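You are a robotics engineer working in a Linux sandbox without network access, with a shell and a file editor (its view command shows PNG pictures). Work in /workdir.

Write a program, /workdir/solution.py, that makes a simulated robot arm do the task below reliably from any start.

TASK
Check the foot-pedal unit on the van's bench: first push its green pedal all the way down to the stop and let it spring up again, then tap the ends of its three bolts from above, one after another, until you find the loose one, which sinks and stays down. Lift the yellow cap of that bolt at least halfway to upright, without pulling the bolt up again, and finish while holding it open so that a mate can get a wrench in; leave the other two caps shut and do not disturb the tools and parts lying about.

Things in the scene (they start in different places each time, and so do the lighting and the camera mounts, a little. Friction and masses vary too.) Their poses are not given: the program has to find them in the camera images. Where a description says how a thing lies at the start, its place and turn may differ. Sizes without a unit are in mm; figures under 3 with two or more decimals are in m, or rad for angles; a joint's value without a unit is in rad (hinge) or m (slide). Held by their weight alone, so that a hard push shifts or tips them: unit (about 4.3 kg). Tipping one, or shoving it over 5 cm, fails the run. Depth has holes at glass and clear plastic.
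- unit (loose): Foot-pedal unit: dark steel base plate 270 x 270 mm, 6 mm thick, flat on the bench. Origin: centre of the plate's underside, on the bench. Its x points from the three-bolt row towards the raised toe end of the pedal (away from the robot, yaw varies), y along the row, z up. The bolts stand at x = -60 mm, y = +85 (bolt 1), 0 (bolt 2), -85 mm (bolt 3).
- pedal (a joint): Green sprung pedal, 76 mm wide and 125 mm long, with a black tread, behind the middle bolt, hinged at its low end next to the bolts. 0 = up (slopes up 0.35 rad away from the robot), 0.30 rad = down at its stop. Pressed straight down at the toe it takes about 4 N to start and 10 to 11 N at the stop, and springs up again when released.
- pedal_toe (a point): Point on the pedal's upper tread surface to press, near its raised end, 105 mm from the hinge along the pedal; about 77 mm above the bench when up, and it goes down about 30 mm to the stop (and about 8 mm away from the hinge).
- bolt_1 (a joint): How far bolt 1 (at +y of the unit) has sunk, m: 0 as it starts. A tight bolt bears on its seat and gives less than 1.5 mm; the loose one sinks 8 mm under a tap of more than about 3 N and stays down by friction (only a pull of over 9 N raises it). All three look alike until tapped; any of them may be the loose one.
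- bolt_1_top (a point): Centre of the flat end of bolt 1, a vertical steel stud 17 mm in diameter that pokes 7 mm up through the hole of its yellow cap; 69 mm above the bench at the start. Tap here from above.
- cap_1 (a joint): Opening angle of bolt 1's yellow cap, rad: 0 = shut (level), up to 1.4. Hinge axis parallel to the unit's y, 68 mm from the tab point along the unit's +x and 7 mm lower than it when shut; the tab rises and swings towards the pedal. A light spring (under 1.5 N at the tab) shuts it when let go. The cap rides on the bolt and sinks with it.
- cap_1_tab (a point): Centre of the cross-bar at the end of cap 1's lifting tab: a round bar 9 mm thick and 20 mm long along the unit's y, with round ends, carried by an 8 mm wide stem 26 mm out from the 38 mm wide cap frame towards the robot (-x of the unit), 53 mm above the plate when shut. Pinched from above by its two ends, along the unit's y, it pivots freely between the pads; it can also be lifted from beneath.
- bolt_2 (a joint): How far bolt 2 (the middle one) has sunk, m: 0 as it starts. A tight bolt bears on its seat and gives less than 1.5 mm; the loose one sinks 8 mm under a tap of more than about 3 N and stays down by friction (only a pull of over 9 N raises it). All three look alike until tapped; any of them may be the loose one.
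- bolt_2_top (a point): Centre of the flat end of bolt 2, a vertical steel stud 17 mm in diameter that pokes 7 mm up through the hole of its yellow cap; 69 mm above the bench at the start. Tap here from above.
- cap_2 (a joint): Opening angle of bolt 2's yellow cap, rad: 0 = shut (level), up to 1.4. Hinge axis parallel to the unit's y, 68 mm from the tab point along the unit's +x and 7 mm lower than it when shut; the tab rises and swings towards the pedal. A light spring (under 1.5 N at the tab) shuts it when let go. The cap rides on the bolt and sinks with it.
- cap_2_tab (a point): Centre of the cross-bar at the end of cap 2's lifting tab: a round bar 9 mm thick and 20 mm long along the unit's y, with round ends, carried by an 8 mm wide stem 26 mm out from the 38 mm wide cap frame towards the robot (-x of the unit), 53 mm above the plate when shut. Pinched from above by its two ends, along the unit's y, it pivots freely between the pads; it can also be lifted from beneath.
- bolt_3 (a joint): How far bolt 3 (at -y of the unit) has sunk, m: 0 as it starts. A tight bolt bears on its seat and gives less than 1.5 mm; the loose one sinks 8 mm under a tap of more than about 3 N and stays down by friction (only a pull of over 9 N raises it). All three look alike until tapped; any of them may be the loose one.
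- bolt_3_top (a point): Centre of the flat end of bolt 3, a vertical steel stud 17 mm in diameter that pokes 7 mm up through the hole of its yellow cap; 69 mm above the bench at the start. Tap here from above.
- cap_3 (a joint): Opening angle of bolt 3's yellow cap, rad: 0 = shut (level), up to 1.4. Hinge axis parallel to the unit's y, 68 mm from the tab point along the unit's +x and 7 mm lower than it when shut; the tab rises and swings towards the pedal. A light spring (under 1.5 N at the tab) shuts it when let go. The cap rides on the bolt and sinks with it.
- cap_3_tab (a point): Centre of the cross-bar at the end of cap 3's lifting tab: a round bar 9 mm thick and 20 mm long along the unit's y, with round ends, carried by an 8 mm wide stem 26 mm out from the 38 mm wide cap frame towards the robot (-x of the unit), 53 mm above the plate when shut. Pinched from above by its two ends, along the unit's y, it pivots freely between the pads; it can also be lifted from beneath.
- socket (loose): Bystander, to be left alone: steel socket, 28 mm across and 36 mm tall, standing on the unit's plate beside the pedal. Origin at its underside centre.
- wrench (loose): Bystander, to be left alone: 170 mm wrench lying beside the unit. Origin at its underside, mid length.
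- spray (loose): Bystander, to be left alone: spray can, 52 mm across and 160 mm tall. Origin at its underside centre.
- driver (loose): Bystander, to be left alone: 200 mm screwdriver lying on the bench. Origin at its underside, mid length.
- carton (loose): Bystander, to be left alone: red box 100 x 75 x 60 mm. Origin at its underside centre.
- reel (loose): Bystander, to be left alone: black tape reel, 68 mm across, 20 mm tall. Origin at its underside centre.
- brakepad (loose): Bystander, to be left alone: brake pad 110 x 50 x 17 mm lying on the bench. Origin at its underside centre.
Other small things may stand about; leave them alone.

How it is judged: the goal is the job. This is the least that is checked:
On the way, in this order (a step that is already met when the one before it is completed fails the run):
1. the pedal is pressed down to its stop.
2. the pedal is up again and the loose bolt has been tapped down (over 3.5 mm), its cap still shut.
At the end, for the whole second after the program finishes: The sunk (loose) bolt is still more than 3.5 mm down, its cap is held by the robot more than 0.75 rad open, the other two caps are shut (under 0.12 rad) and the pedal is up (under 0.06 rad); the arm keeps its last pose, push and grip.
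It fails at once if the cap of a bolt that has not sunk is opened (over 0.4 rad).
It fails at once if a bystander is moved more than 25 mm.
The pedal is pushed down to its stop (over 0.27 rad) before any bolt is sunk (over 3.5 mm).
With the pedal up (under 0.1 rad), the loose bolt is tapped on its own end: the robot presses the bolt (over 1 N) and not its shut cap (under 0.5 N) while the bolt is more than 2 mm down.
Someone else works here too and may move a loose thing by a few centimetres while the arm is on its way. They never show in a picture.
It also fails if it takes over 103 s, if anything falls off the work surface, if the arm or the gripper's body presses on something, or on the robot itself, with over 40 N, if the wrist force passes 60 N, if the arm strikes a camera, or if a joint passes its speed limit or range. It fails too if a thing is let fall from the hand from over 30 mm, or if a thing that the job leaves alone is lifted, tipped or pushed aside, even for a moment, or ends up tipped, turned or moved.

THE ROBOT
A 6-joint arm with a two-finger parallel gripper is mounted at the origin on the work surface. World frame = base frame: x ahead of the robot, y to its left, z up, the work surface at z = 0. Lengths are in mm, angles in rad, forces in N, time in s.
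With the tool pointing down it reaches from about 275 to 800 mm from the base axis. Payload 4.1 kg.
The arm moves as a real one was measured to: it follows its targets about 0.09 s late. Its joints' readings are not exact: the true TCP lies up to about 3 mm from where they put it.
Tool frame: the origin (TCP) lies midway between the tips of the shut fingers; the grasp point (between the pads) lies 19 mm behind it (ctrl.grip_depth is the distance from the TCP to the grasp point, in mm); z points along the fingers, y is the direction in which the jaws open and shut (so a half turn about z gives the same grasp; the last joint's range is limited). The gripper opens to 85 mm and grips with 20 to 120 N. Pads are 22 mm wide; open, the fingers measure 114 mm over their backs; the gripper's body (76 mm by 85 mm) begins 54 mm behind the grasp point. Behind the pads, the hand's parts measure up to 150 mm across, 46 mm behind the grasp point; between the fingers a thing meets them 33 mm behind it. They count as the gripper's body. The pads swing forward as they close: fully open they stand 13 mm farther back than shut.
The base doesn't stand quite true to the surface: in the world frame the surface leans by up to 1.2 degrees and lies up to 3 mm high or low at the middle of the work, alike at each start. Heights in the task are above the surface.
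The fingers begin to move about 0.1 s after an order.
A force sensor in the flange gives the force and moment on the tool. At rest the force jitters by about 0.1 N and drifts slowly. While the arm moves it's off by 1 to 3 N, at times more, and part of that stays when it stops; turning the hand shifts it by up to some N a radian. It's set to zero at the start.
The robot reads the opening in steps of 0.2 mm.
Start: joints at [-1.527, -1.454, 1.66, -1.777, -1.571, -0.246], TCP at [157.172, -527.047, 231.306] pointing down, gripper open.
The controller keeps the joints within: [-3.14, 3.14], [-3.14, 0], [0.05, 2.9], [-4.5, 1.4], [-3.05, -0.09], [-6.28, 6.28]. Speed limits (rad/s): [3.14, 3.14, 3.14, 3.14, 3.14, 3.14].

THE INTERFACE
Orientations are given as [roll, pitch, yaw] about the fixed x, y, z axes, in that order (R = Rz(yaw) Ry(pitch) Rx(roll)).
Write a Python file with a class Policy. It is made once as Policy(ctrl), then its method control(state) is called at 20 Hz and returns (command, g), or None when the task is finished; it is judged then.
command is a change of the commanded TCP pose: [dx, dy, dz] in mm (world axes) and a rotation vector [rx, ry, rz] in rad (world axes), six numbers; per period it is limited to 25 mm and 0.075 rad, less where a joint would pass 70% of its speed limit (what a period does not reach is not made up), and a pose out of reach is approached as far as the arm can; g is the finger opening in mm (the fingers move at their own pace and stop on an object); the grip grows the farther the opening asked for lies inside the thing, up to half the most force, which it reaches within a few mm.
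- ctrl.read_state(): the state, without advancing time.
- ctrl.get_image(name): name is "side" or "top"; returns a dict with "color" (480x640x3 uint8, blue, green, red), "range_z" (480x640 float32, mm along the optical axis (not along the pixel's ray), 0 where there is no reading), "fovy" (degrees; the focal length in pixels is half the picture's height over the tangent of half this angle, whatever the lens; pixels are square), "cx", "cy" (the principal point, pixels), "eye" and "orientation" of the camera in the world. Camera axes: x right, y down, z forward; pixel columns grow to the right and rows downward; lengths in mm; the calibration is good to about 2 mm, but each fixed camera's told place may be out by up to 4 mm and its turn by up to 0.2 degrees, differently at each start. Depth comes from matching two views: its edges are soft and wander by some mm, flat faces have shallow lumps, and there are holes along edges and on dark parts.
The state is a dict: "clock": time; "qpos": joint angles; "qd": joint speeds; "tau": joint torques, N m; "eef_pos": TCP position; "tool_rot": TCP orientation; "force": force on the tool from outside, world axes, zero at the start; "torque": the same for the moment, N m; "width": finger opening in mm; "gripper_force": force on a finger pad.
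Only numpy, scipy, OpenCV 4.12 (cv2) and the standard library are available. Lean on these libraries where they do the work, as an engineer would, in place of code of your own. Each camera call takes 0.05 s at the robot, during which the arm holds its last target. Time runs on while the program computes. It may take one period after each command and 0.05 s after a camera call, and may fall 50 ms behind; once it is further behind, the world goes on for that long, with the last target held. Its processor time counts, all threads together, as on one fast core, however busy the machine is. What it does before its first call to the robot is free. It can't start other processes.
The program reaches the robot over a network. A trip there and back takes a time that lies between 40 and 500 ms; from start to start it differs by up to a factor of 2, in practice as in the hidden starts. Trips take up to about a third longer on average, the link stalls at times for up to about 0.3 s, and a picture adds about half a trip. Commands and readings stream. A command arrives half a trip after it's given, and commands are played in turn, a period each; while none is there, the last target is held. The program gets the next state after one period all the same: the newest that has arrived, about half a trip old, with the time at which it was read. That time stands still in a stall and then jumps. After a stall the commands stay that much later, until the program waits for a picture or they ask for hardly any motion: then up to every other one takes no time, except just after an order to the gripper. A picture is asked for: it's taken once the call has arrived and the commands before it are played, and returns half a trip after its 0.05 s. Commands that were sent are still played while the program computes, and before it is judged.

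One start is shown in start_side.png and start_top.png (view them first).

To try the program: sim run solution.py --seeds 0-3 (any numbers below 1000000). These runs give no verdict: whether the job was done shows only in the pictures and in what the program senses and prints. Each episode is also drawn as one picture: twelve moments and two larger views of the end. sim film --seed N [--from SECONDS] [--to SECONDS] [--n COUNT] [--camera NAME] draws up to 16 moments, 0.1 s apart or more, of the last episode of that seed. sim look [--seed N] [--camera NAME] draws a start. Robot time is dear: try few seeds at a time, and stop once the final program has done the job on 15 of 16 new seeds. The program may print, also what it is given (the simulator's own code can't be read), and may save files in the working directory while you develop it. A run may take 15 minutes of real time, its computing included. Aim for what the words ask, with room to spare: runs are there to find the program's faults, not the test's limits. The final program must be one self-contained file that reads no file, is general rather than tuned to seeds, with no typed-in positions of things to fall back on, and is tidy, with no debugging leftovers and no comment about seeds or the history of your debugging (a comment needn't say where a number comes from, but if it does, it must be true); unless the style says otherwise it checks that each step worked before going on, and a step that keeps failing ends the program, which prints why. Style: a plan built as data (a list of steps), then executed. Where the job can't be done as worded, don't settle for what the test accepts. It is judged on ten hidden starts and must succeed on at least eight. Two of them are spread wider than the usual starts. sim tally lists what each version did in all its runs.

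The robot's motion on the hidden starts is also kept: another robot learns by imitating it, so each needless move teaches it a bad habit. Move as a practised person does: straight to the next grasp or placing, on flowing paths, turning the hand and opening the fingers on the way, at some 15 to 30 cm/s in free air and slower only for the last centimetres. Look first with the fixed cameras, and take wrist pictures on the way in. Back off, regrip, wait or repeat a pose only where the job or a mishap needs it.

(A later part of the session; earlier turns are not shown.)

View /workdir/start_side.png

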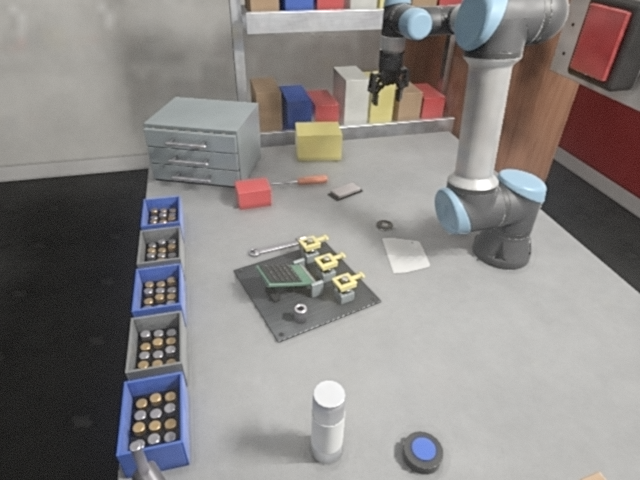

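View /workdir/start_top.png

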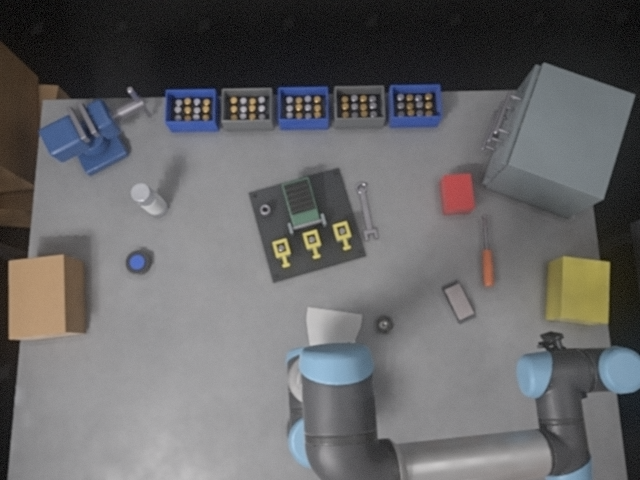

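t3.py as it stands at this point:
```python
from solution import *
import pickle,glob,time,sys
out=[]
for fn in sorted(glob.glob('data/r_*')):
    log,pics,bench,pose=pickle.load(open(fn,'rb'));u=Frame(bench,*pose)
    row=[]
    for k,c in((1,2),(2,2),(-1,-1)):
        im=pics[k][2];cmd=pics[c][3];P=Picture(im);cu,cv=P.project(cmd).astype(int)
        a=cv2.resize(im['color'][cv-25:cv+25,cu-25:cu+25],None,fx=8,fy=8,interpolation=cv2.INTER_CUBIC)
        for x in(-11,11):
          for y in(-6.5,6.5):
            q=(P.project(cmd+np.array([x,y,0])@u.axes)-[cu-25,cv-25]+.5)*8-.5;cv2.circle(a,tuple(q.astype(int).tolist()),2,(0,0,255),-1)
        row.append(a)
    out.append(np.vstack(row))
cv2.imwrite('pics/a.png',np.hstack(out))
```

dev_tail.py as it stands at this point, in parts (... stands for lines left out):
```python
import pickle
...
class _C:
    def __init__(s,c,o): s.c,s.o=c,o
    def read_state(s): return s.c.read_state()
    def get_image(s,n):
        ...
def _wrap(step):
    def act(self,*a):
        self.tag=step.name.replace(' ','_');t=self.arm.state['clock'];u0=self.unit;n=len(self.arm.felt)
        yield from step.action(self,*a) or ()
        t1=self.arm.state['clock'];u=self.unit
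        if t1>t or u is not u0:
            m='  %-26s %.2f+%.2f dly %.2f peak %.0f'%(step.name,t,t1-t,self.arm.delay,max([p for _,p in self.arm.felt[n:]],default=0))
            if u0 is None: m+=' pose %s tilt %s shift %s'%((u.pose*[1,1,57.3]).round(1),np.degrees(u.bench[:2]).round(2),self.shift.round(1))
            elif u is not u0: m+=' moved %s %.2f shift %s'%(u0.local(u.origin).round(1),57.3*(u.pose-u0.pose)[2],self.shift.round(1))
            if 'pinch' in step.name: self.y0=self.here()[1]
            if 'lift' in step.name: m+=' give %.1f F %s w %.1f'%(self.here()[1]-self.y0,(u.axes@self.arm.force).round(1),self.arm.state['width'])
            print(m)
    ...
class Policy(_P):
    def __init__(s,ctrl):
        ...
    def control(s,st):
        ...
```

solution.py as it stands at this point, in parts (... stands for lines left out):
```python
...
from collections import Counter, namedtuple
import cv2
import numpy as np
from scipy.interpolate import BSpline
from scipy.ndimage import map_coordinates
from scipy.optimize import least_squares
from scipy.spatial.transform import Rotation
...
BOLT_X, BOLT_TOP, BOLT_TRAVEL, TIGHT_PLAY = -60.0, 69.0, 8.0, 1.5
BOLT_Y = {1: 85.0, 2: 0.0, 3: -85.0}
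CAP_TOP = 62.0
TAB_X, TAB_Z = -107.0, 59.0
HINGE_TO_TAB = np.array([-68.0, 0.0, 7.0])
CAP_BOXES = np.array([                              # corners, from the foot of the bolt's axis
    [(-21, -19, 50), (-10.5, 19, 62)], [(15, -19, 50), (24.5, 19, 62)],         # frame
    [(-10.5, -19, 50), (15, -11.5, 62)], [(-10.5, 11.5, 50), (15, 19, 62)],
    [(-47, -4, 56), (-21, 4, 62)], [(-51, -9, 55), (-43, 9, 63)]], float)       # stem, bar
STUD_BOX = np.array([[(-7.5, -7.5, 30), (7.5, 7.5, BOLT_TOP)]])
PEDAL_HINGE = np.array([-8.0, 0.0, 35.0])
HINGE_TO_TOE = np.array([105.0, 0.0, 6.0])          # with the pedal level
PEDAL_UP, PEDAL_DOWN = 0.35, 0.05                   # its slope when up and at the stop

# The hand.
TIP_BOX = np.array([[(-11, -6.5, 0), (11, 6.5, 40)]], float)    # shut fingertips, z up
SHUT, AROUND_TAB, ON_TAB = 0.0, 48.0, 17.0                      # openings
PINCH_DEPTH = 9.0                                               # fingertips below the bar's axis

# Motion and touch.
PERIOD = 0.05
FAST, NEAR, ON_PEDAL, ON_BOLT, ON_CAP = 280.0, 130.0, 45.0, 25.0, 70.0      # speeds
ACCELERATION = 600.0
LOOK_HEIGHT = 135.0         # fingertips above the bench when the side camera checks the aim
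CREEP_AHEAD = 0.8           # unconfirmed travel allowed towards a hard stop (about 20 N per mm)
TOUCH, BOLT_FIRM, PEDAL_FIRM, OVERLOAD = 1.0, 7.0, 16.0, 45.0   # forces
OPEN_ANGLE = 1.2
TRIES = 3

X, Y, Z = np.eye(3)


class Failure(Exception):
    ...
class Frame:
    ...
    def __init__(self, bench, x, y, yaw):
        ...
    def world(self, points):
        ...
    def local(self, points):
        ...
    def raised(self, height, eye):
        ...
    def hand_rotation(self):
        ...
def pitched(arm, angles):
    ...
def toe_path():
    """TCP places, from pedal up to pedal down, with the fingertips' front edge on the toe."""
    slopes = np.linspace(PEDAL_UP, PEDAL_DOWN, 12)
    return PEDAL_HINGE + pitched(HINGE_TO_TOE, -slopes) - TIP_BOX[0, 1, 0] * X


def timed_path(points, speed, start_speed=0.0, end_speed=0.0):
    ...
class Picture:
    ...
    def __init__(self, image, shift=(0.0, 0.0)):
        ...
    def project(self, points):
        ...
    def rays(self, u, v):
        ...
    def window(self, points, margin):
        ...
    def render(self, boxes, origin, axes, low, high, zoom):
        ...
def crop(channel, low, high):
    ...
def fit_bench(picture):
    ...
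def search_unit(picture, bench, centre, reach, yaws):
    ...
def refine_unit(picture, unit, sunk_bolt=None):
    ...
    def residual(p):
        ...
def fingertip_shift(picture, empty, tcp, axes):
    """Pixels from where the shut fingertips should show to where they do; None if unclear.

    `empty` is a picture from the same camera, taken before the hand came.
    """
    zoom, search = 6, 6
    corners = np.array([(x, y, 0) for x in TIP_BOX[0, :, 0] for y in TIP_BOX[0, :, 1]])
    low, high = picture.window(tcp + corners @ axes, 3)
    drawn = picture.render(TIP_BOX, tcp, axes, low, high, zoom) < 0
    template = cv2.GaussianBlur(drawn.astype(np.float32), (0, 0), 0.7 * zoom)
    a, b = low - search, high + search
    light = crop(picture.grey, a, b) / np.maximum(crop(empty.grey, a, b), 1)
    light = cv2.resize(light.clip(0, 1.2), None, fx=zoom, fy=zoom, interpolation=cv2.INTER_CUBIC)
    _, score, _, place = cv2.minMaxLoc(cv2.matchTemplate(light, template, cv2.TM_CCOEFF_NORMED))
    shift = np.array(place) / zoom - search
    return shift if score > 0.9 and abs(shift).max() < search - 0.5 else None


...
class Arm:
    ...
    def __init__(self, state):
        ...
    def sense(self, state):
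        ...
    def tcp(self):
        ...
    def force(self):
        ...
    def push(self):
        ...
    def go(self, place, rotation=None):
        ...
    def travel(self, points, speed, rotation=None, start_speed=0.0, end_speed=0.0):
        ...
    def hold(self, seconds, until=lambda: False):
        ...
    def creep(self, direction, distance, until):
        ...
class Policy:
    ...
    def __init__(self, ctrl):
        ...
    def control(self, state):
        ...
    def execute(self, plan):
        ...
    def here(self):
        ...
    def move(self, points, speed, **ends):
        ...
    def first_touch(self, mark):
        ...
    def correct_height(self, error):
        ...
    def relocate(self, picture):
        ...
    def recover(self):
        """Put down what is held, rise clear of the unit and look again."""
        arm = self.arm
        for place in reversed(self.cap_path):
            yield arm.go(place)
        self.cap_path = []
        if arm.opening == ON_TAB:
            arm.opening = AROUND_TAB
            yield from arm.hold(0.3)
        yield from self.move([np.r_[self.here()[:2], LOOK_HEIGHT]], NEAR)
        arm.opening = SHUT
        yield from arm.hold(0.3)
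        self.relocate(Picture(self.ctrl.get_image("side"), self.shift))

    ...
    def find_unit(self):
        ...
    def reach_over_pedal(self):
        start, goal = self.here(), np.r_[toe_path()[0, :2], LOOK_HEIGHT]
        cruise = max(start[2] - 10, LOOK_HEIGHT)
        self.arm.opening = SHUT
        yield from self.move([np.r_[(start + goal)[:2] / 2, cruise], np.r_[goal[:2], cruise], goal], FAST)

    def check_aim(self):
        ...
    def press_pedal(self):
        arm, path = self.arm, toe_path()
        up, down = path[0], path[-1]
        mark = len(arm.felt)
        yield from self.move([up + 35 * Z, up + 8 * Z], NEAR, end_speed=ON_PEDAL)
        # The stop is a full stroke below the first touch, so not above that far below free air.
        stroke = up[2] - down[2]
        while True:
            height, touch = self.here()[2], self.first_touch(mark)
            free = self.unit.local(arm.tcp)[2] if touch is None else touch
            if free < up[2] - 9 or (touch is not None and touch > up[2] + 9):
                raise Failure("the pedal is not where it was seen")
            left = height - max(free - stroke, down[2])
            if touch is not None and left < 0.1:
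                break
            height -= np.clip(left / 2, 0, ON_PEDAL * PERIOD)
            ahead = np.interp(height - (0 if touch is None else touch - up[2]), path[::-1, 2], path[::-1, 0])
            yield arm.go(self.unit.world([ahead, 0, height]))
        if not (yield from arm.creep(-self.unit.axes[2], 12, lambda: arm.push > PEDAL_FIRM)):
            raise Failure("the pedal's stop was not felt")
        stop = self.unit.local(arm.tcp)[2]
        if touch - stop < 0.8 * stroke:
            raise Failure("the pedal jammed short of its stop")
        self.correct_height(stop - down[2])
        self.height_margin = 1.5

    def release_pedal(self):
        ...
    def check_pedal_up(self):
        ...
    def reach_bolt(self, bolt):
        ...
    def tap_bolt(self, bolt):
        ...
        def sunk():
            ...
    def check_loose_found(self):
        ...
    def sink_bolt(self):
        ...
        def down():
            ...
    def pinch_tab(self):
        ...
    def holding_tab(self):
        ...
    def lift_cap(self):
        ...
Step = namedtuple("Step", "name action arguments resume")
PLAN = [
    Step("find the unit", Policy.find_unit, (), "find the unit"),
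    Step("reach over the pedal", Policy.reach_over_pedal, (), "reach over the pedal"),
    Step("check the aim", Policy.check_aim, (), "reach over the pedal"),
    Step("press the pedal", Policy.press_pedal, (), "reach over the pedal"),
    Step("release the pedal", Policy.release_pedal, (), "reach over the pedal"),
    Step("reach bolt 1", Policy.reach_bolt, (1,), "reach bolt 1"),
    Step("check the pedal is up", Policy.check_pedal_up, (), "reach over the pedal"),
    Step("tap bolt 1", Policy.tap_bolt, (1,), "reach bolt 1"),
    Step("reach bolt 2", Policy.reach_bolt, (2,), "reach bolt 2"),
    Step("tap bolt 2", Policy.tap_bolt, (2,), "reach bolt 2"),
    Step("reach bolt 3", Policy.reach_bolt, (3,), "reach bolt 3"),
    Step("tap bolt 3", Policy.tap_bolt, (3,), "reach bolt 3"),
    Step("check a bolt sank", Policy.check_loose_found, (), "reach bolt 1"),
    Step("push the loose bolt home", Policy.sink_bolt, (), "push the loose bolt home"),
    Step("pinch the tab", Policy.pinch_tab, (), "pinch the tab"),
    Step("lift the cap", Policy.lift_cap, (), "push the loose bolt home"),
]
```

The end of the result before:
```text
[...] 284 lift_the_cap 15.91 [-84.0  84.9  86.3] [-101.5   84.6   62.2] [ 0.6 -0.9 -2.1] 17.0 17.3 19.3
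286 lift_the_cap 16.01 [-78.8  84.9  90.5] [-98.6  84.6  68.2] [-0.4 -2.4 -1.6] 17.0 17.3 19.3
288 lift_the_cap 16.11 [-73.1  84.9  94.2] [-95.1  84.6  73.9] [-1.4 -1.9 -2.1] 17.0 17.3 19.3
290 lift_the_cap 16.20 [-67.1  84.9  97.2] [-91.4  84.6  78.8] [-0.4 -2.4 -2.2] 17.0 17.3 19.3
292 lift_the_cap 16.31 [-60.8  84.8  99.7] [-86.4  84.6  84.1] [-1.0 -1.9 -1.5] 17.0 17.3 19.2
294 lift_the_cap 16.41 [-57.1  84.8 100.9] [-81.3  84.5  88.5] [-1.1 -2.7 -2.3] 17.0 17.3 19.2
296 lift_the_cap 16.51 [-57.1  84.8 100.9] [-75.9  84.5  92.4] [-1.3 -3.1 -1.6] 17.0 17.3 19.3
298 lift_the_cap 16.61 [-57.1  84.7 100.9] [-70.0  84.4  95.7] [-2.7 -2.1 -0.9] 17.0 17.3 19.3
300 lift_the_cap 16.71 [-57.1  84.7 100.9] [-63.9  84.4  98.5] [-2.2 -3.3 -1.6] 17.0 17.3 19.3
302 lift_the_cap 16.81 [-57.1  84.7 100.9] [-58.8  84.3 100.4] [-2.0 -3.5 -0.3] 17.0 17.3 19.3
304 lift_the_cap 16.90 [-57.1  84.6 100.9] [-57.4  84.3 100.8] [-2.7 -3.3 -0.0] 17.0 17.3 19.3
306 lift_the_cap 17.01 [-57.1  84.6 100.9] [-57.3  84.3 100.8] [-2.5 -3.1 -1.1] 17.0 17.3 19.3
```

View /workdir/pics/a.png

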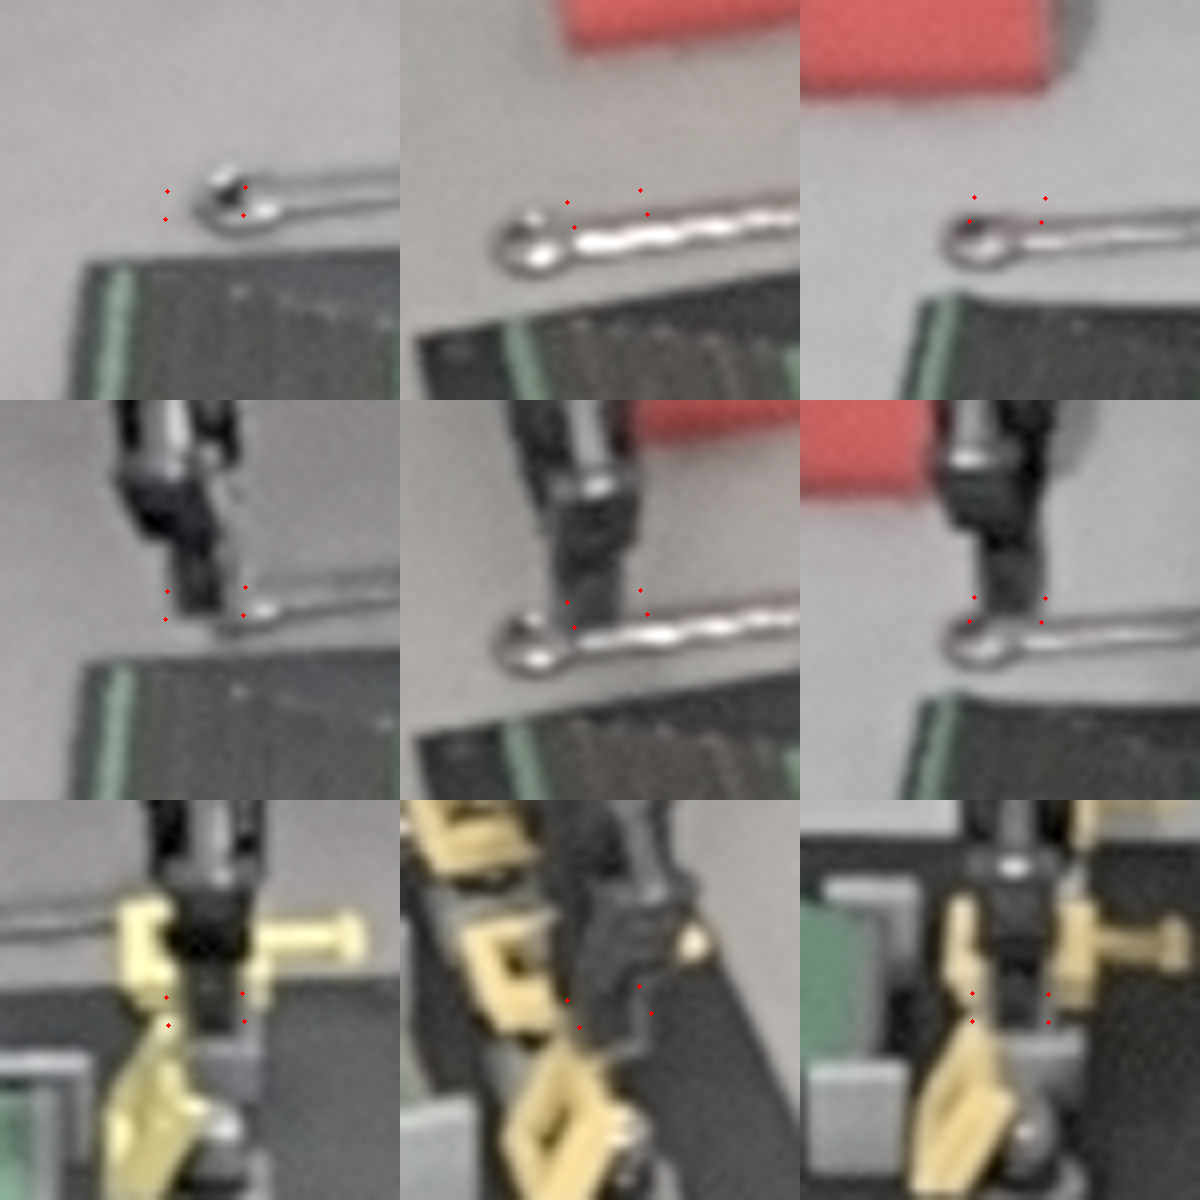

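```bash
cd /workdir; cat > t4.py <<'E'
from solution import *
import pickle,glob
def f(picture, empty, tcp, axes,box,blur,m):
    zoom, search = 6, 6
    corners = np.array([(x, y, 0) for x in (-11,11) for y in (-6,6)])
    low, high = picture.window(tcp + corners @ axes, m)
    drawn = picture.render(box, tcp, axes, low, high, zoom) < 0
    template = cv2.GaussianBlur(drawn.astype(np.float32), (0, 0), blur * zoom)
    a, b = low - search, high + search
    light = crop(picture.grey, a, b) / np.maximum(crop(empty.grey, a, b), 1)
    light = cv2.resize(light.clip(0, 1.2), None, fx=zoom, fy=zoom, interpolation=cv2.INTER_CUBIC)
    _, score, _, place = cv2.minMaxLoc(cv2.matchTemplate(light, template, cv2.TM_CCOEFF_NORMED))
    return round(score,3),(np.array(place) / zoom - search).round(1).tolist()
D=[]
for fn in glob.glob('data/e_*')+sorted(glob.glob('data/r_*')):
    log,pics,bench,pose=pickle.load(open(fn,'rb'));u=Frame(bench,*pose);k=4 if 'e_' in fn else 2
    D.append((Picture(pics[k][2]),Picture(pics[1][2]),pics[k][3],u.axes))
for w in(7,8,9,10,11):
  for t in(4,6.5):
    print(w,t,[f(*d,np.array([[(-w,-t,0),(w,t,40)]],float),.6,2) for d in D])
E
python3 t4.py
```

```text
7 4 [(0.937, [0.5, 1.0]), (0.882, [-1.0, 0.2]), (0.882, [-2.0, 0.8]), (0.943, [0.3, -0.2])]
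7 6.5 [(0.963, [0.5, 0.7]), (0.891, [-1.0, -0.7]), (0.903, [-2.2, 0.5]), (0.948, [0.5, -0.7])]
8 4 [(0.967, [0.5, 1.0]), (0.857, [-1.0, 0.2]), (0.913, [-2.0, 0.8]), (0.972, [0.5, -0.2])]
8 6.5 [(0.983, [0.5, 0.5]), (0.861, [-1.0, -0.7]), (0.932, [-2.2, 0.3]), (0.976, [0.5, -0.8])]
9 4 [(0.983, [0.5, 1.0]), (0.808, [-1.2, 0.2]), (0.924, [-2.0, 0.7]), (0.984, [0.5, -0.2])]
9 6.5 [(0.986, [0.7, 0.5]), (0.81, [-1.2, -0.7]), (0.943, [-2.2, 0.3]), (0.985, [0.5, -0.8])]
10 4 [(0.984, [0.5, 1.0]), (0.748, [-1.3, 0.2]), (0.915, [-2.0, 0.7]), (0.977, [0.5, -0.2])]
10 6.5 [(0.976, [0.7, 0.5]), (0.745, [-1.3, -0.5]), (0.931, [-2.2, 0.2]), (0.974, [0.5, -0.7])]
11 4 [(0.971, [0.5, 0.8]), (0.689, [-1.8, 0.3]), (0.883, [-2.0, 0.7]), (0.952, [0.5, -0.2])]
11 6.5 [(0.951, [0.5, 0.5]), (0.677, [-1.7, -0.3]), (0.896, [-2.2, 0.2]), (0.945, [0.5, -0.7])]
```

```bash
cd /workdir; python3 - <<'E'
s=open('solution.py').read()
def rep(a,b):
    global s
    assert s.count(a)==1,a
    s=s.replace(a,b)
rep("PEDAL_HINGE = np.array([-8.0, 0.0, 35.0])","PEDAL_HINGE = np.array([-8.0, 0.0, 34.1])")
rep("TIP_BOX = np.array([[(-11, -6.5, 0), (11, 6.5, 40)]], float)    # shut fingertips, z up",
    "PAD_WIDTH = 22.0\nTIP_BOX = np.array([[(-9, -6.5, 0), (9, 6.5, 40)]], float)      # shut fingertips as seen, z up")
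rep("- TIP_BOX[0, 1, 0] * X","- PAD_WIDTH / 2 * X")
rep("LOOK_HEIGHT = 135.0         # fingertips above the bench when the side camera checks the aim\nCREEP_AHEAD = 0.8 ",
    "LOOK_HEIGHTS = range(130, 181, 5)   # of the fingertips, when the side camera checks the aim\nCREEP_AHEAD = 1.1 ")
rep("corners @ axes, 3)","corners @ axes, 2)")
rep("0.7 * zoom","0.6 * zoom")
rep("score > 0.9 and","score > 0.85 and")
rep("np.r_[self.here()[:2], LOOK_HEIGHT]","np.r_[self.here()[:2], LOOK_HEIGHTS[0]]")
rep('''        start, goal = self.here(), np.r_[toe_path()[0, :2], LOOK_HEIGHT]
        cruise = max(start[2] - 10, LOOK_HEIGHT)
''','''        """Stop on the way down where the side camera has the plainest ground behind the fingertips."""
        def clutter(spot):
            ground = crop(self.empty.grey, *self.empty.window(self.unit.world(spot), 7))
            return (ground.std() + 10) / (ground.mean() + 1) + spot[2] / 2000

        start = self.here()
        goal = min((np.r_[toe_path()[0, :2], height] for height in LOOK_HEIGHTS), key=clutter)
        cruise = max(start[2], goal[2])
''')
rep('''            left = height - max(free - stroke, down[2])
''','''            left = height - max(min(free, up[2] + 9) - stroke, down[2] - 2) + PEDAL_SAG
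''')
rep("TOUCH, BOLT_FIRM, PEDAL_FIRM, OVERLOAD = 1.0, 7.0, 16.0, 45.0   # forces","PEDAL_SAG = 0.7             # the arm gives at least this much under the pedal's spring\nTOUCH, BOLT_FIRM, PEDAL_FIRM = 1.0, 7.0, 16.0       # forces")
rep("self.height_margin = 1.5","self.height_margin = 0.8")
open('solution.py','w').write(s)
d=open('dev_tail.py').read()
d=d.replace("            if 'pinch' in","            if 'aim' in step.name: m+=' h %.0f'%self.here()[2]\n            if 'press' in step.name: m+=' touch %.1f cmd %.1f'%(self.first_touch(n),self.here()[2])\n            if 'pinch' in")
open('dev_tail.py','w').write(d)
E
rm data/r_*; cat solution.py dev_tail.py > dev.py; sim run dev.py --seeds 4-9; python3 t3.py
```

View /workdir/pics/a.png

```text
seed 4: ran (19.92 s, 0.12 s of it while the program computed)
  peaks (forces smoothed over 0.04 s; joint_speed as a share of its limit): {'wrist_N': 24.36, 'joint_speed': 0.19}
  printed:
      find the unit              0.00+0.00 dly 0.70 peak 0 pose [579.7  57.2 -30.1] tilt [ 0.19 -0.36] shift [-0.5 -0.5]
      reach over the pedal       0.00+4.39 dly 0.60 peak 0
      check the aim              4.39+0.16 dly 0.70 peak 0 moved [ 2.7 -5.  -0. ] 0.34 shift [-0.3  0.7] h 170
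      press the pedal            4.55+3.30 dly 0.60 peak 16 moved [-1.8  7.7  7.5] 0.00 shift [-0.3  0.7] touch 75.9 cmd 43.5
      release the pedal          7.85+0.46 dly 0.60 peak 22
      reach bolt 1               8.31+0.99 dly 0.60 peak 20
      tap bolt 1                 9.30+1.60 dly 0.60 peak 8 moved [ 0.1 -0.3 -0.3] 0.00 shift [-0.3  0.7]
      reach bolt 2               10.90+0.81 dly 0.55 peak 18
      tap bolt 2                 11.71+1.60 dly 0.60 peak 3 moved [ 0.  -0.1 -0.1] 0.00 shift [-0.3  0.7]
      push the loose bolt home   13.31+0.70 dly 0.60 peak 3
      pinch the tab              14.01+1.69 dly 0.60 peak 38
      lift the cap               15.70+2.00 dly 0.55 peak 39 give 0.5 F [-3.4  2.4  1.3] w 17.3
    Done: bolt 2 is loose and its cap is held open.
    /workdir/data/r_167291.pkl
seed 5: ran (19.27 s, 0.18 s of it while the program computed)
  peaks (forces smoothed over 0.04 s; joint_speed as a share of its limit): {'wrist_N': 23.19, 'joint_speed': 0.21}
  printed:
      find the unit              0.00+0.00 dly 0.70 peak 0 pose [566.7 165.8   5.5] tilt [ 0.25 -0.32] shift [-0.1  0.4]
      reach over the pedal       0.00+4.34 dly 0.45 peak 0
      check the aim              4.34+0.16 dly 0.45 peak 0 moved [2.2 2.9 0. ] 0.11 shift [ 0.2 -0.3] h 180
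      press the pedal            4.50+3.43 dly 0.40 peak 16 moved [-0.4 -1.  -1.1] 0.00 shift [ 0.2 -0.3] touch 76.6 cmd 42.9
      release the pedal          7.93+0.44 dly 0.40 peak 23
      reach bolt 1               8.38+1.00 dly 0.40 peak 9
      tap bolt 1                 9.38+0.96 dly 0.40 peak 7 moved [-0.1 -0.2 -0.3] 0.00 shift [ 0.2 -0.3]
      reach bolt 2               10.33+0.80 dly 0.40 peak 17
      tap bolt 2                 11.13+0.65 dly 0.40 peak 7 moved [0. 0. 0.] 0.00 shift [ 0.2 -0.3]
      reach bolt 3               11.78+0.80 dly 0.40 peak 17
      tap bolt 3                 12.58+1.03 dly 0.40 peak 3 moved [0. 0. 0.] 0.00 shift [ 0.2 -0.3]
      push the loose bolt home   13.62+0.51 dly 0.40 peak 3
      pinch the tab              14.12+1.50 dly 0.40 peak 38
      lift the cap               15.62+1.80 dly 0.40 peak 39 give -0.8 F [-1.8 -1.6 -1.5] w 17.3
    Done: bolt 3 is loose and its cap is held open.
    /workdir/data/r_175598.pkl
seed 6: ran (18.37 s, 0.17 s of it while the program computed)
  peaks (forces smoothed over 0.04 s; joint_speed as a share of its limit): {'wrist_N': 24.62, 'joint_speed': 0.19}
  printed:
      find the unit              0.00+0.00 dly 0.70 peak 0 pose [616.4  22.1  -8. ] tilt [ 0.35 -0.5 ] shift [0.1 0.1]
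      reach over the pedal       0.00+4.02 dly 0.40 peak 0
      check the aim              4.02+0.15 dly 0.40 peak 0 moved [ 0.9  1.  -0. ] -0.17 shift [0.5 0. ] h 160
      press the pedal            4.17+2.82 dly 0.40 peak 17 moved [0.1 1.8 1.5] 0.00 shift [0.5 0. ] touch 75.6 cmd 43.1
      release the pedal          6.98+0.45 dly 0.40 peak 22
      reach bolt 1               7.43+0.99 dly 0.40 peak 9
      tap bolt 1                 8.43+0.81 dly 0.40 peak 9 moved [0.  0.3 0.3] 0.00 shift [0.5 0. ]
      reach bolt 2               9.23+0.80 dly 0.40 peak 18
      tap bolt 2                 10.03+0.75 dly 0.40 peak 8 moved [-0.  -0.1 -0.1] 0.00 shift [0.5 0. ]
      reach bolt 3               10.78+0.80 dly 0.40 peak 17
      tap bolt 3                 11.58+1.15 dly 0.40 peak 3 moved [-0.  -0.2 -0.2] 0.00 shift [0.5 0. ]
      push the loose bolt home   12.73+0.49 dly 0.40 peak 3
      pinch the tab              13.22+1.51 dly 0.40 peak 39
      lift the cap               14.73+1.80 dly 0.40 peak 39 give -0.5 F [-1.4 -2.6  0. ] w 17.3
    Done: bolt 3 is loose and its cap is held open.
    /workdir/data/r_203646.pkl
seed 7: ran (17.44 s, 0.16 s of it while the program computed)
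  peaks (forces smoothed over 0.04 s; joint_speed as a share of its limit): {'wrist_N': 25.88, 'joint_speed': 0.19}
  printed:
      find the unit              0.00+0.00 dly 0.70 peak 0 pose [626.1 119.6 -21.7] tilt [ 0.35 -0.41] shift [-0.4  0.3]
      reach over the pedal       0.00+4.58 dly 0.50 peak 0
      check the aim              4.58+0.15 dly 0.50 peak 0 moved [0.3 1.7 0. ] -0.24 shift [-0.5 -0.2] h 155
      press the pedal            4.73+3.17 dly 0.50 peak 17 moved [-0.2  0.9  0.9] 0.00 shift [-0.5 -0.2] touch 75.5 cmd 42.8
      release the pedal          7.90+0.45 dly 0.50 peak 24
      reach bolt 1               8.35+1.00 dly 0.50 peak 14
      tap bolt 1                 9.35+1.50 dly 0.50 peak 3 moved [-0.   0.2  0.2] 0.00 shift [-0.5 -0.2]
      push the loose bolt home   10.85+0.80 dly 0.20 peak 3
      pinch the tab              11.65+1.70 dly 0.60 peak 38
      lift the cap               13.35+2.00 dly 0.55 peak 39 give -0.1 F [-1.9 -2.1  0. ] w 17.3
    Done: bolt 1 is loose and its cap is held open.
    /workdir/data/r_164006.pkl
seed 8: ran (17.45 s, 0.12 s of it while the program computed)
  peaks (forces smoothed over 0.04 s; joint_speed as a share of its limit): {'wrist_N': 24.67, 'joint_speed': 0.21}
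  printed:
      find the unit              0.00+0.00 dly 0.70 peak 0 pose [558.7  97.9  13.2] tilt [ 0.11 -0.41] shift [ 0.4 -0.6]
      reach over the pedal       0.00+4.53 dly 0.75 peak 0
      check the aim              4.53+0.15 dly 0.75 peak 0 moved [ 1.5  2.5 -0. ] -0.15 shift [ 0.8 -2.2] h 160
      press the pedal            4.67+3.09 dly 0.50 peak 16 moved [-0.5 -0.8 -0.8] 0.00 shift [ 0.8 -2.2] touch 74.9 cmd 42.9
      release the pedal          7.77+0.46 dly 0.50 peak 24
      reach bolt 1               8.22+0.99 dly 0.50 peak 11
      tap bolt 1                 9.22+1.91 dly 0.50 peak 3 moved [-0.3 -0.5 -0.6] 0.00 shift [ 0.8 -2.2]
      push the loose bolt home   11.12+0.60 dly 0.50 peak 3
      pinch the tab              11.72+1.65 dly 0.55 peak 38
      lift the cap               13.38+1.95 dly 0.55 peak 39 give 0.3 F [-2.9  2.6  0.8] w 17.3
    Done: bolt 1 is loose and its cap is held open.
    /workdir/data/r_197633.pkl
seed 9: ran (17.61 s, 0.11 s of it while the program computed)
  peaks (forces smoothed over 0.04 s; joint_speed as a share of its limit): {'wrist_N': 32.26, 'joint_speed': 0.19}
  printed:
      find the unit              0.00+0.00 dly 0.70 peak 0 pose [545.1  11.6  -5.1] tilt [ 0.22 -0.31] shift [ 1.1 -0.3]
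      reach over the pedal       0.00+3.88 dly 0.40 peak 0
      check the aim              3.88+0.15 dly 0.40 peak 0 moved [-8.5 -9.4  0. ] 0.35 shift [-0.5  2.2] h 165
      press the pedal            4.03+2.29 dly 0.40 peak 18 moved [2.1 9.2 7.7] 0.00 shift [-0.5  2.2] touch 74.5 cmd 43.2
      release the pedal          6.32+0.45 dly 0.40 peak 28
      reach bolt 1               6.77+1.00 dly 0.40 peak 9
      tap bolt 1                 7.77+0.95 dly 0.40 peak 7 moved [-0.1 -0.3 -0.3] 0.00 shift [-0.5  2.2]
      reach bolt 2               8.72+0.80 dly 0.40 peak 19
      tap bolt 2                 9.52+0.64 dly 0.40 peak 8 moved [0.  0.1 0.1] 0.00 shift [-0.5  2.2]
      reach bolt 3               10.16+0.81 dly 0.40 peak 21
      tap bolt 3                 10.97+1.00 dly 0.40 peak 3 moved [0.  0.1 0.1] 0.00 shift [-0.5  2.2]
      push the loose bolt home   11.97+0.49 dly 0.40 peak 3
      pinch the tab              12.46+1.50 dly 0.40 peak 38
      lift the cap               13.96+1.81 dly 0.40 peak 39 give -0.6 F [-0.9 -2.5  0.6] w 17.3
    Done: bolt 3 is loose and its cap is held open.
    /workdir/data/r_174708.pkl
seed 4 drawn, picture: /workdir/pics/film_15_4.png
seed 5 drawn, picture: /workdir/pics/film_15_5.png
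seed 6 drawn, picture: /workdir/pics/film_15_6.png
seed 7 drawn, picture: /workdir/pics/film_15_7.png
seed 8 drawn, picture: /workdir/pics/film_15_8.png
seed 9 drawn, picture: /workdir/pics/film_15_9.png
6 run
```

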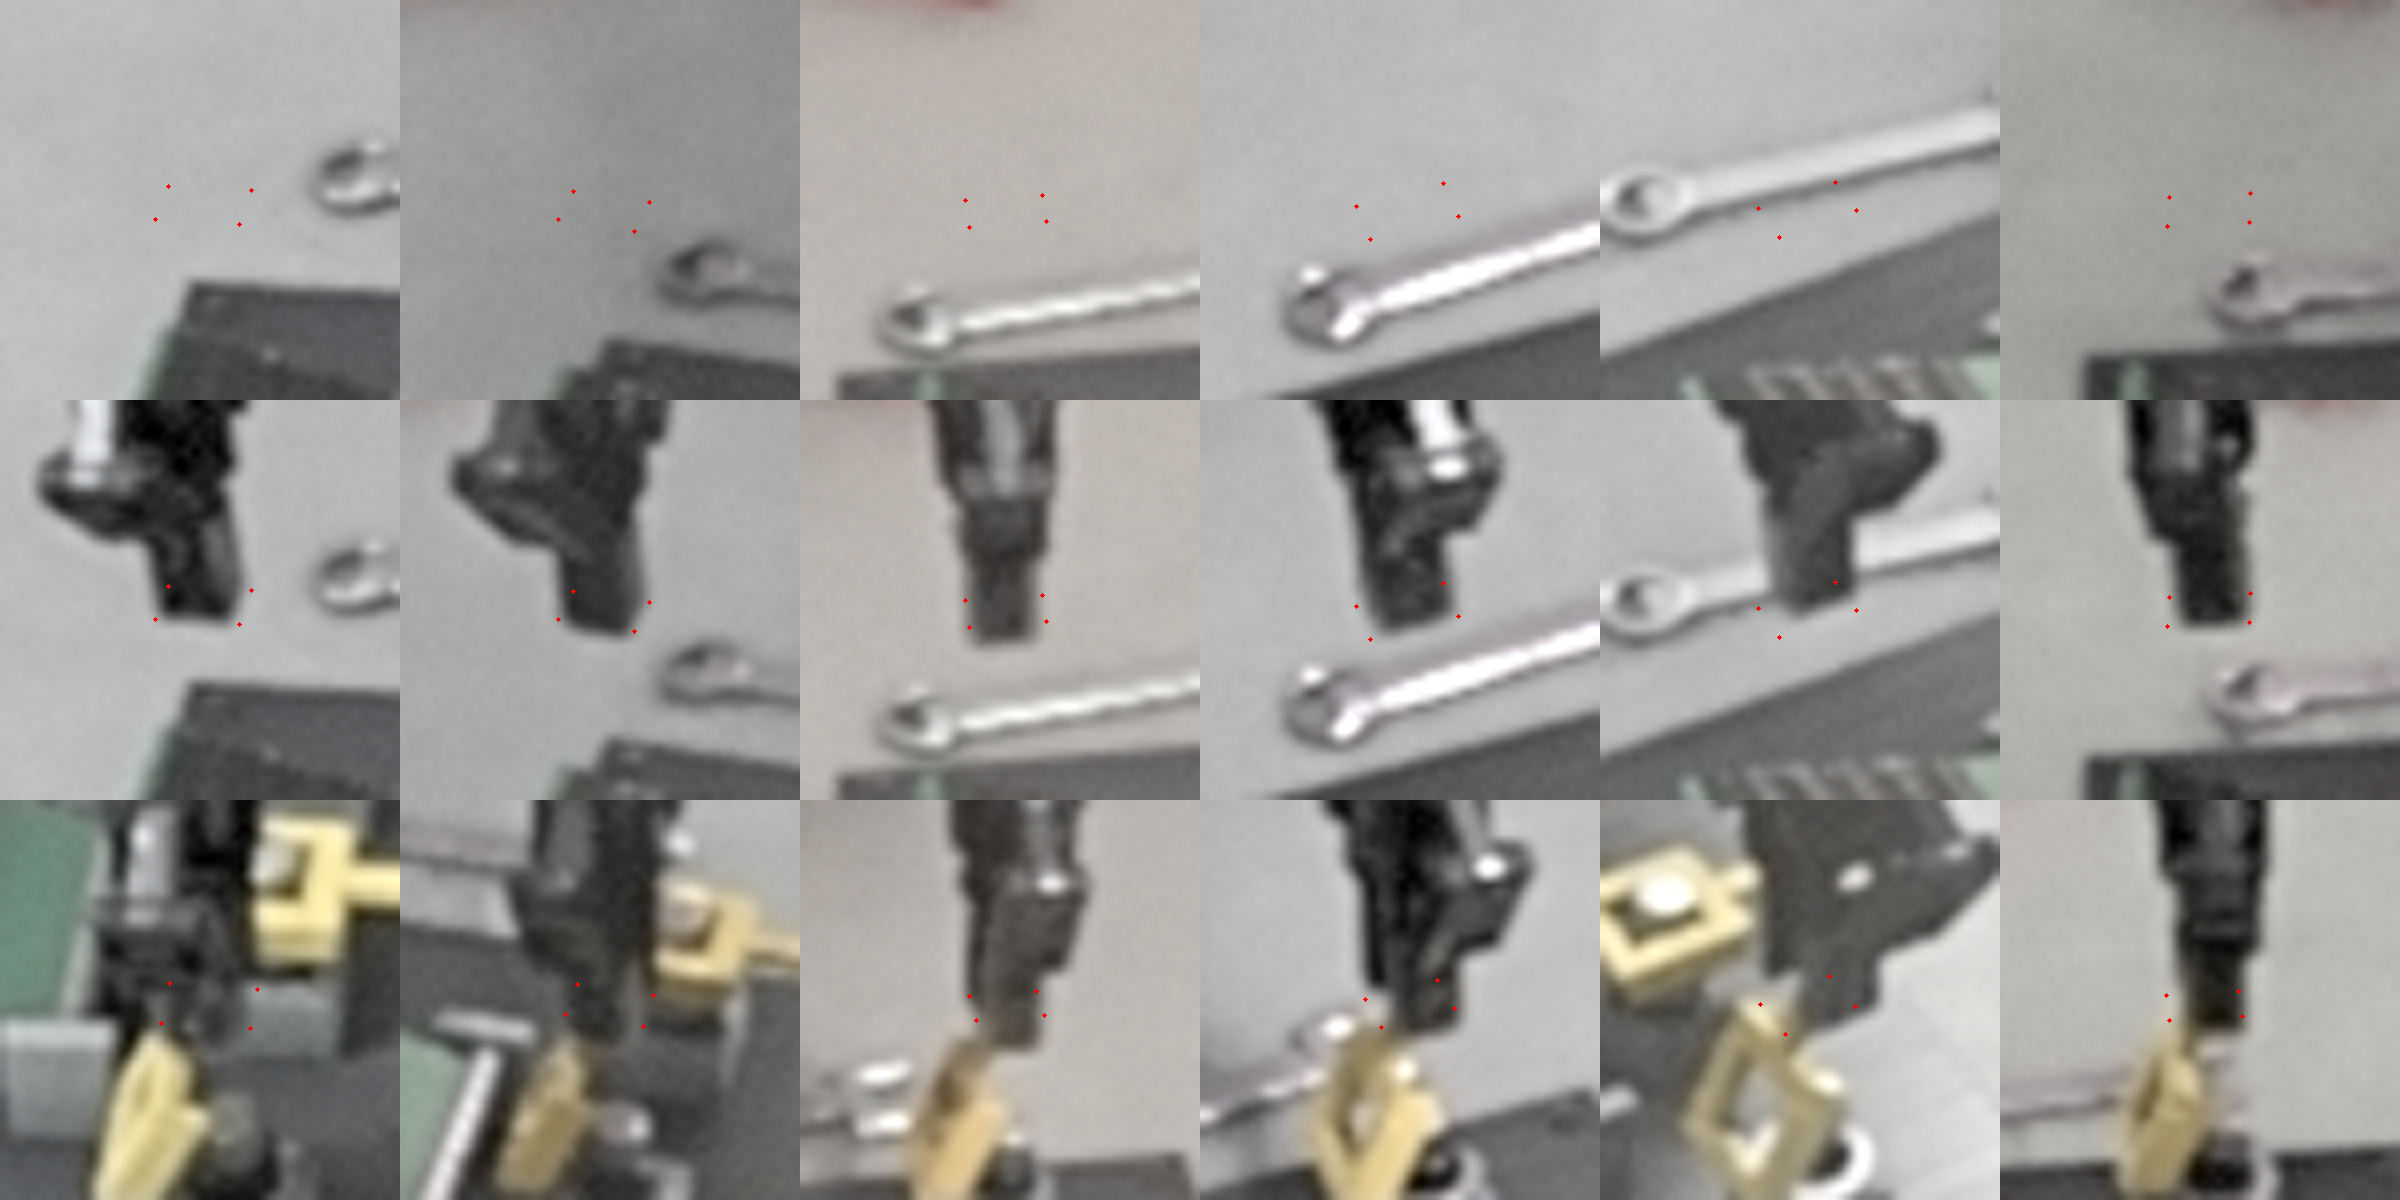

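```bash
cd /workdir; cat > t5.py <<'E'
from solution import *
import pickle,glob
out=[]
for fn in sorted(glob.glob('data/r_*')):
    log,pics,bench,pose=pickle.load(open(fn,'rb'));u=Frame(bench,*pose)
    T,S=Picture(pics[0][2]),Picture(pics[1][2]);p=[*pose[:2],1]
    a=refine_unit(T,u);b=refine_unit(S,u);c=lambda f:f.world([-60,0,62])
    ra=(c(a)-T.eye);ra/=ra[2];rb=c(b)-S.eye;rb/=rb[2];dz=np.linalg.lstsq((ra-rb)[:2,None],(c(b)-c(a))[:2],rcond=None)[0][0]
    print(fn,'touch %.1f top %.1f side %.1f tri %.1f'%(bench@p,fit_bench(T)@p,fit_bench(S)@p,bench@p+dz),pose[:2].round())
    A,B=pics[1][2]['color'],pics[-1][2]['color'];out.append(np.dstack([A[...,1],A[...,1],B[...,1]]))
cv2.imwrite('pics/a.png',np.vstack([np.hstack(out[:3]),np.hstack(out[3:6])]))
E
python3 t5.py; sim tally
```

View /workdir/pics/a.png

```text
data/r_164006.pkl touch 1.1 top 0.9 side -0.9 tri -1.4 [627. 122.]
data/r_167291.pkl touch 1.0 top -7.4 side -4.8 tri -3.2 [582.  59.]
data/r_174708.pkl touch 1.2 top -6.6 side -6.2 tri -3.1 [539.  12.]
data/r_175598.pkl touch 0.4 top 1.9 side 1.5 tri -0.3 [568. 168.]
data/r_197633.pkl touch 0.6 top 4.1 side -0.1 tri 5.7 [559.  99.]
data/r_203646.pkl touch 1.4 top 0.4 side -0.5 tri -0.6 [618.  25.]
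version 1, probe.py: 4 runs, on seeds 0-3; peak wrist force 0 N, highest fall 0 mm, largest shift of a thing to be left alone 0 mm
version 2, exp1.py: 1 runs, on seeds 0; peak wrist force 12 N, highest fall 0 mm, largest shift of a thing to be left alone 0 mm
version 3, exp1.py: 1 runs, on seeds 0; peak wrist force 54 N, highest fall 0 mm, largest shift of a thing to be left alone 1 mm
version 4, dev.py: 3 runs, on seeds 1-3; peak wrist force 23 N, highest fall 0 mm, largest shift of a thing to be left alone 4 mm
version 5, dev.py: 6 runs, on seeds 4-9; peak wrist force 32 N, highest fall 0 mm, largest shift of a thing to be left alone 1 mm
The program as it stands hasn't run.
```

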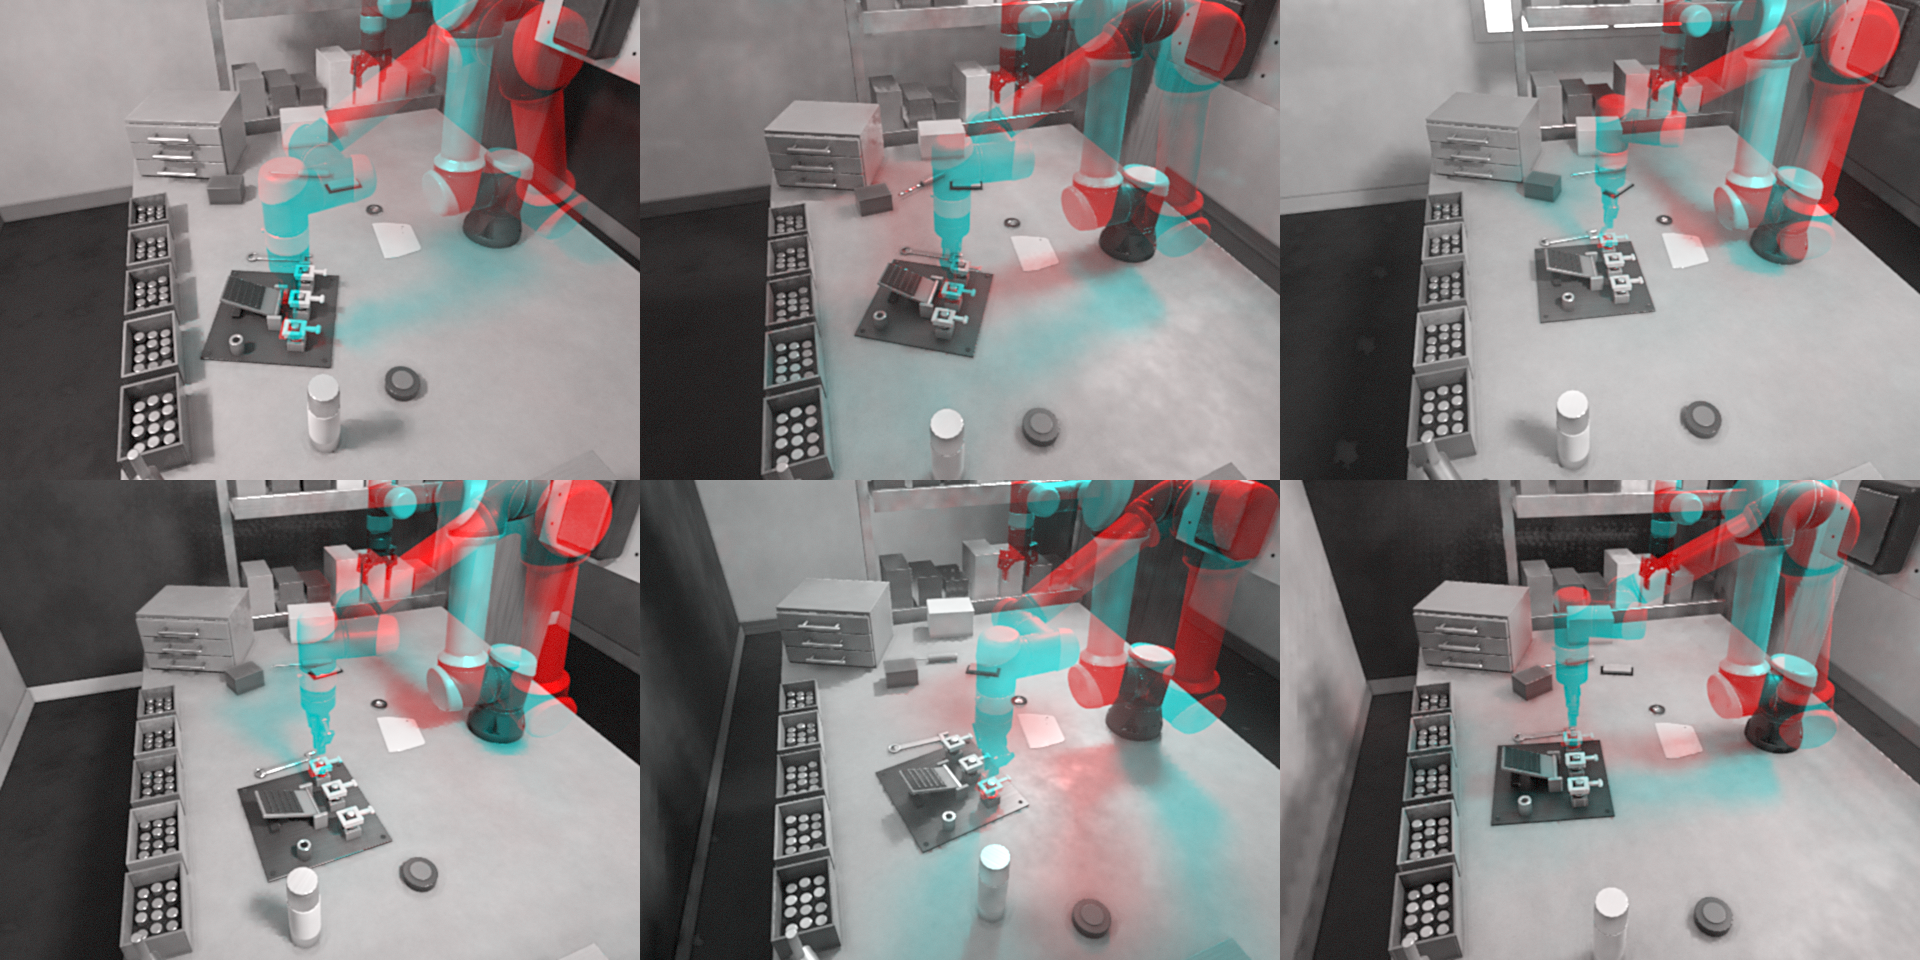

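```bash
cd /workdir; cat > t6.py <<'E'
from solution import *
import pickle,glob,sys
np.set_printoptions(precision=1,suppress=True,floatmode='fixed',linewidth=200)
def unitshift(u,A,B):
    # plate edges and pedal, away from the caps
    res=[]
    for p in[(135,135,6),(-135,135,6),(110,38,78),(50,95,40)]:
        lo,hi=A.window(u.world([p]),9);a=crop(A.grey,lo,hi).copy();b=crop(B.grey,lo-3,hi+3).copy()
        z=lambda x:cv2.resize(x,None,fx=10,fy=10,interpolation=cv2.INTER_CUBIC)
        _,s,_,l=cv2.minMaxLoc(cv2.matchTemplate(z(b),z(a),cv2.TM_CCOEFF_NORMED));res.append((np.array(l)/10-3))
    return np.array(res).ravel()
for fn in sorted(glob.glob('data/r_*')):
    log,pics,bench,pose=pickle.load(open(fn,'rb'));u=Frame(bench,*pose)
    print(fn,'px',unitshift(u,Picture(pics[2][2]),Picture(pics[-1][2])))
    if len(sys.argv)>1:
      i=[k for k,l in enumerate(log) if l[0].startswith('lift')][0]
      for tag,st,cmd,g in log[i-4:i+3]: print('    ',u.local(st['eef_pos'])-u.local(log[i-4][2]),u.axes@(st['force']-log[i-6][1]['force']),round(st['width'],1),round(st['gripper_force'],1))
E
python3 t6.py 1; sim film --seed 2 --from 14.4 --to 15.1 --n 4 --camera top
```

```text
data/r_164006.pkl px [-0.2  0.1  0.0  0.0  0.0  0.0  0.0  0.0]
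     [-0.0 -0.0 -0.1] [0.4 0.1 0.6] 34.7 0.0
     [-0.0  0.0 -0.0] [0.3 0.1 0.5] 27.2 0.0
     [ 0.0 -0.0 -0.0] [0.4 0.1 0.7] 20.9 0.0
     [-0.0 -0.1 -0.0] [-0.5 -1.6  1.6] 17.5 19.2
     [-0.0 -0.1 -0.0] [-0.4 -1.7  1.3] 17.3 19.4
     [-0.0 -0.1 -0.0] [-0.4 -1.8  1.6] 17.3 19.5
     [-0.0 -0.1 -0.0] [-0.3 -1.6  1.7] 17.3 19.5
data/r_167291.pkl px [-0.2  0.1 -0.5 -0.2 -0.3  0.1 -0.1  0.2]
     [-0.0 -0.0 -0.0] [ 0.5 -0.1 -0.0] 33.5 0.0
     [-0.0 -0.0 -0.0] [ 0.3 -0.0  0.3] 27.2 0.0
     [-0.0  0.1  0.0] [-0.1  7.5  0.3] 18.5 8.0
     [0.0 0.4 0.1] [-0.4  4.4  0.4] 17.5 19.2
     [-0.0  0.4  0.1] [-0.4  4.5  0.8] 17.3 19.4
     [-0.0  0.4  0.2] [-0.1  4.2  0.6] 17.3 19.4
     [-0.0  0.4  0.1] [-0.1  4.0  0.8] 17.3 19.4
data/r_174708.pkl px [-0.2  0.0 -0.1  0.0 -0.2  0.0 -0.1  0.0]
     [-0.1 -0.0 -0.0] [-0.2 -0.0  0.2] 37.2 0.0
     [-0.0 -0.0 -0.0] [-0.0  0.1  0.0] 27.2 0.0
     [-0.0 -0.1  0.0] [-0.8 -6.6  0.5] 19.7 3.2
     [-0.0 -0.5  0.1] [-1.8 -6.4  1.1] 17.5 19.0
     [-0.0 -0.6  0.1] [-1.6 -5.9  1.0] 17.3 19.4
     [-0.0 -0.6  0.1] [-1.7 -6.1  1.3] 17.3 19.5
     [-0.0 -0.6  0.1] [-1.8 -5.9  0.9] 17.3 19.5
data/r_175598.pkl px [0.0 0.0 0.2 0.0 0.0 0.0 0.0 0.0]
     [-0.1  0.0 -0.1] [0.0 0.1 0.5] 36.0 0.0
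     [-0.0  0.0 -0.0] [-0.0  0.1  0.3] 27.2 0.0
     [-0.0 -0.1 -0.0] [-1.2 -6.6  1.0] 19.7 3.7
     [-0.0 -0.6  0.0] [-2.0 -6.2  2.0] 17.5 19.0
     [-0.0 -0.6  0.1] [-1.9 -5.7  1.8] 17.3 19.5
     [-0.0 -0.6  0.0] [-1.6 -5.7  1.8] 17.3 19.5
     [-0.1 -0.6  0.0] [-1.8 -5.6  1.8] 17.3 19.5
data/r_197633.pkl px [ 0.2  0.0  0.0  0.0 -0.1  0.0  0.0  0.0]
     [-0.1 -0.0 -0.1] [-0.3  0.4  0.4] 37.2 0.0
     [-0.0  0.0 -0.0] [-0.1  0.1  0.2] 28.6 0.0
     [-0.0 -0.0 -0.0] [0.0 0.2 0.5] 20.9 0.1
     [-0.0  0.3 -0.0] [-0.4  3.3  1.6] 17.5 19.0
     [-0.0  0.3 -0.0] [-0.4  2.8  1.6] 17.3 19.4
     [-0.0  0.3 -0.0] [-0.5  2.5  1.4] 17.3 19.4
     [-0.0  0.3 -0.0] [-0.4  2.6  1.4] 17.3 19.4
data/r_203646.pkl px [ 0.0  0.0 -0.1 -0.1  0.0 -0.2  0.3 -0.2]
     [-0.0  0.0 -0.0] [-0.0 -0.1  0.2] 34.7 0.0
     [ 0.0  0.0 -0.0] [-0.1 -0.0  0.4] 27.2 0.0
     [ 0.0 -0.1 -0.0] [-0.9 -5.4  1.1] 19.7 3.0
     [-0.0 -0.5  0.0] [-1.7 -5.5  1.9] 17.5 19.3
     [-0.0 -0.5  0.0] [-1.8 -5.1  1.5] 17.3 19.5
     [-0.0 -0.5  0.0] [-1.7 -5.4  1.5] 17.3 19.5
     [ 0.0 -0.5  0.1] [-1.3 -5.3  1.7] 17.3 19.5
picture: /workdir/pics/part_0_2.png
```

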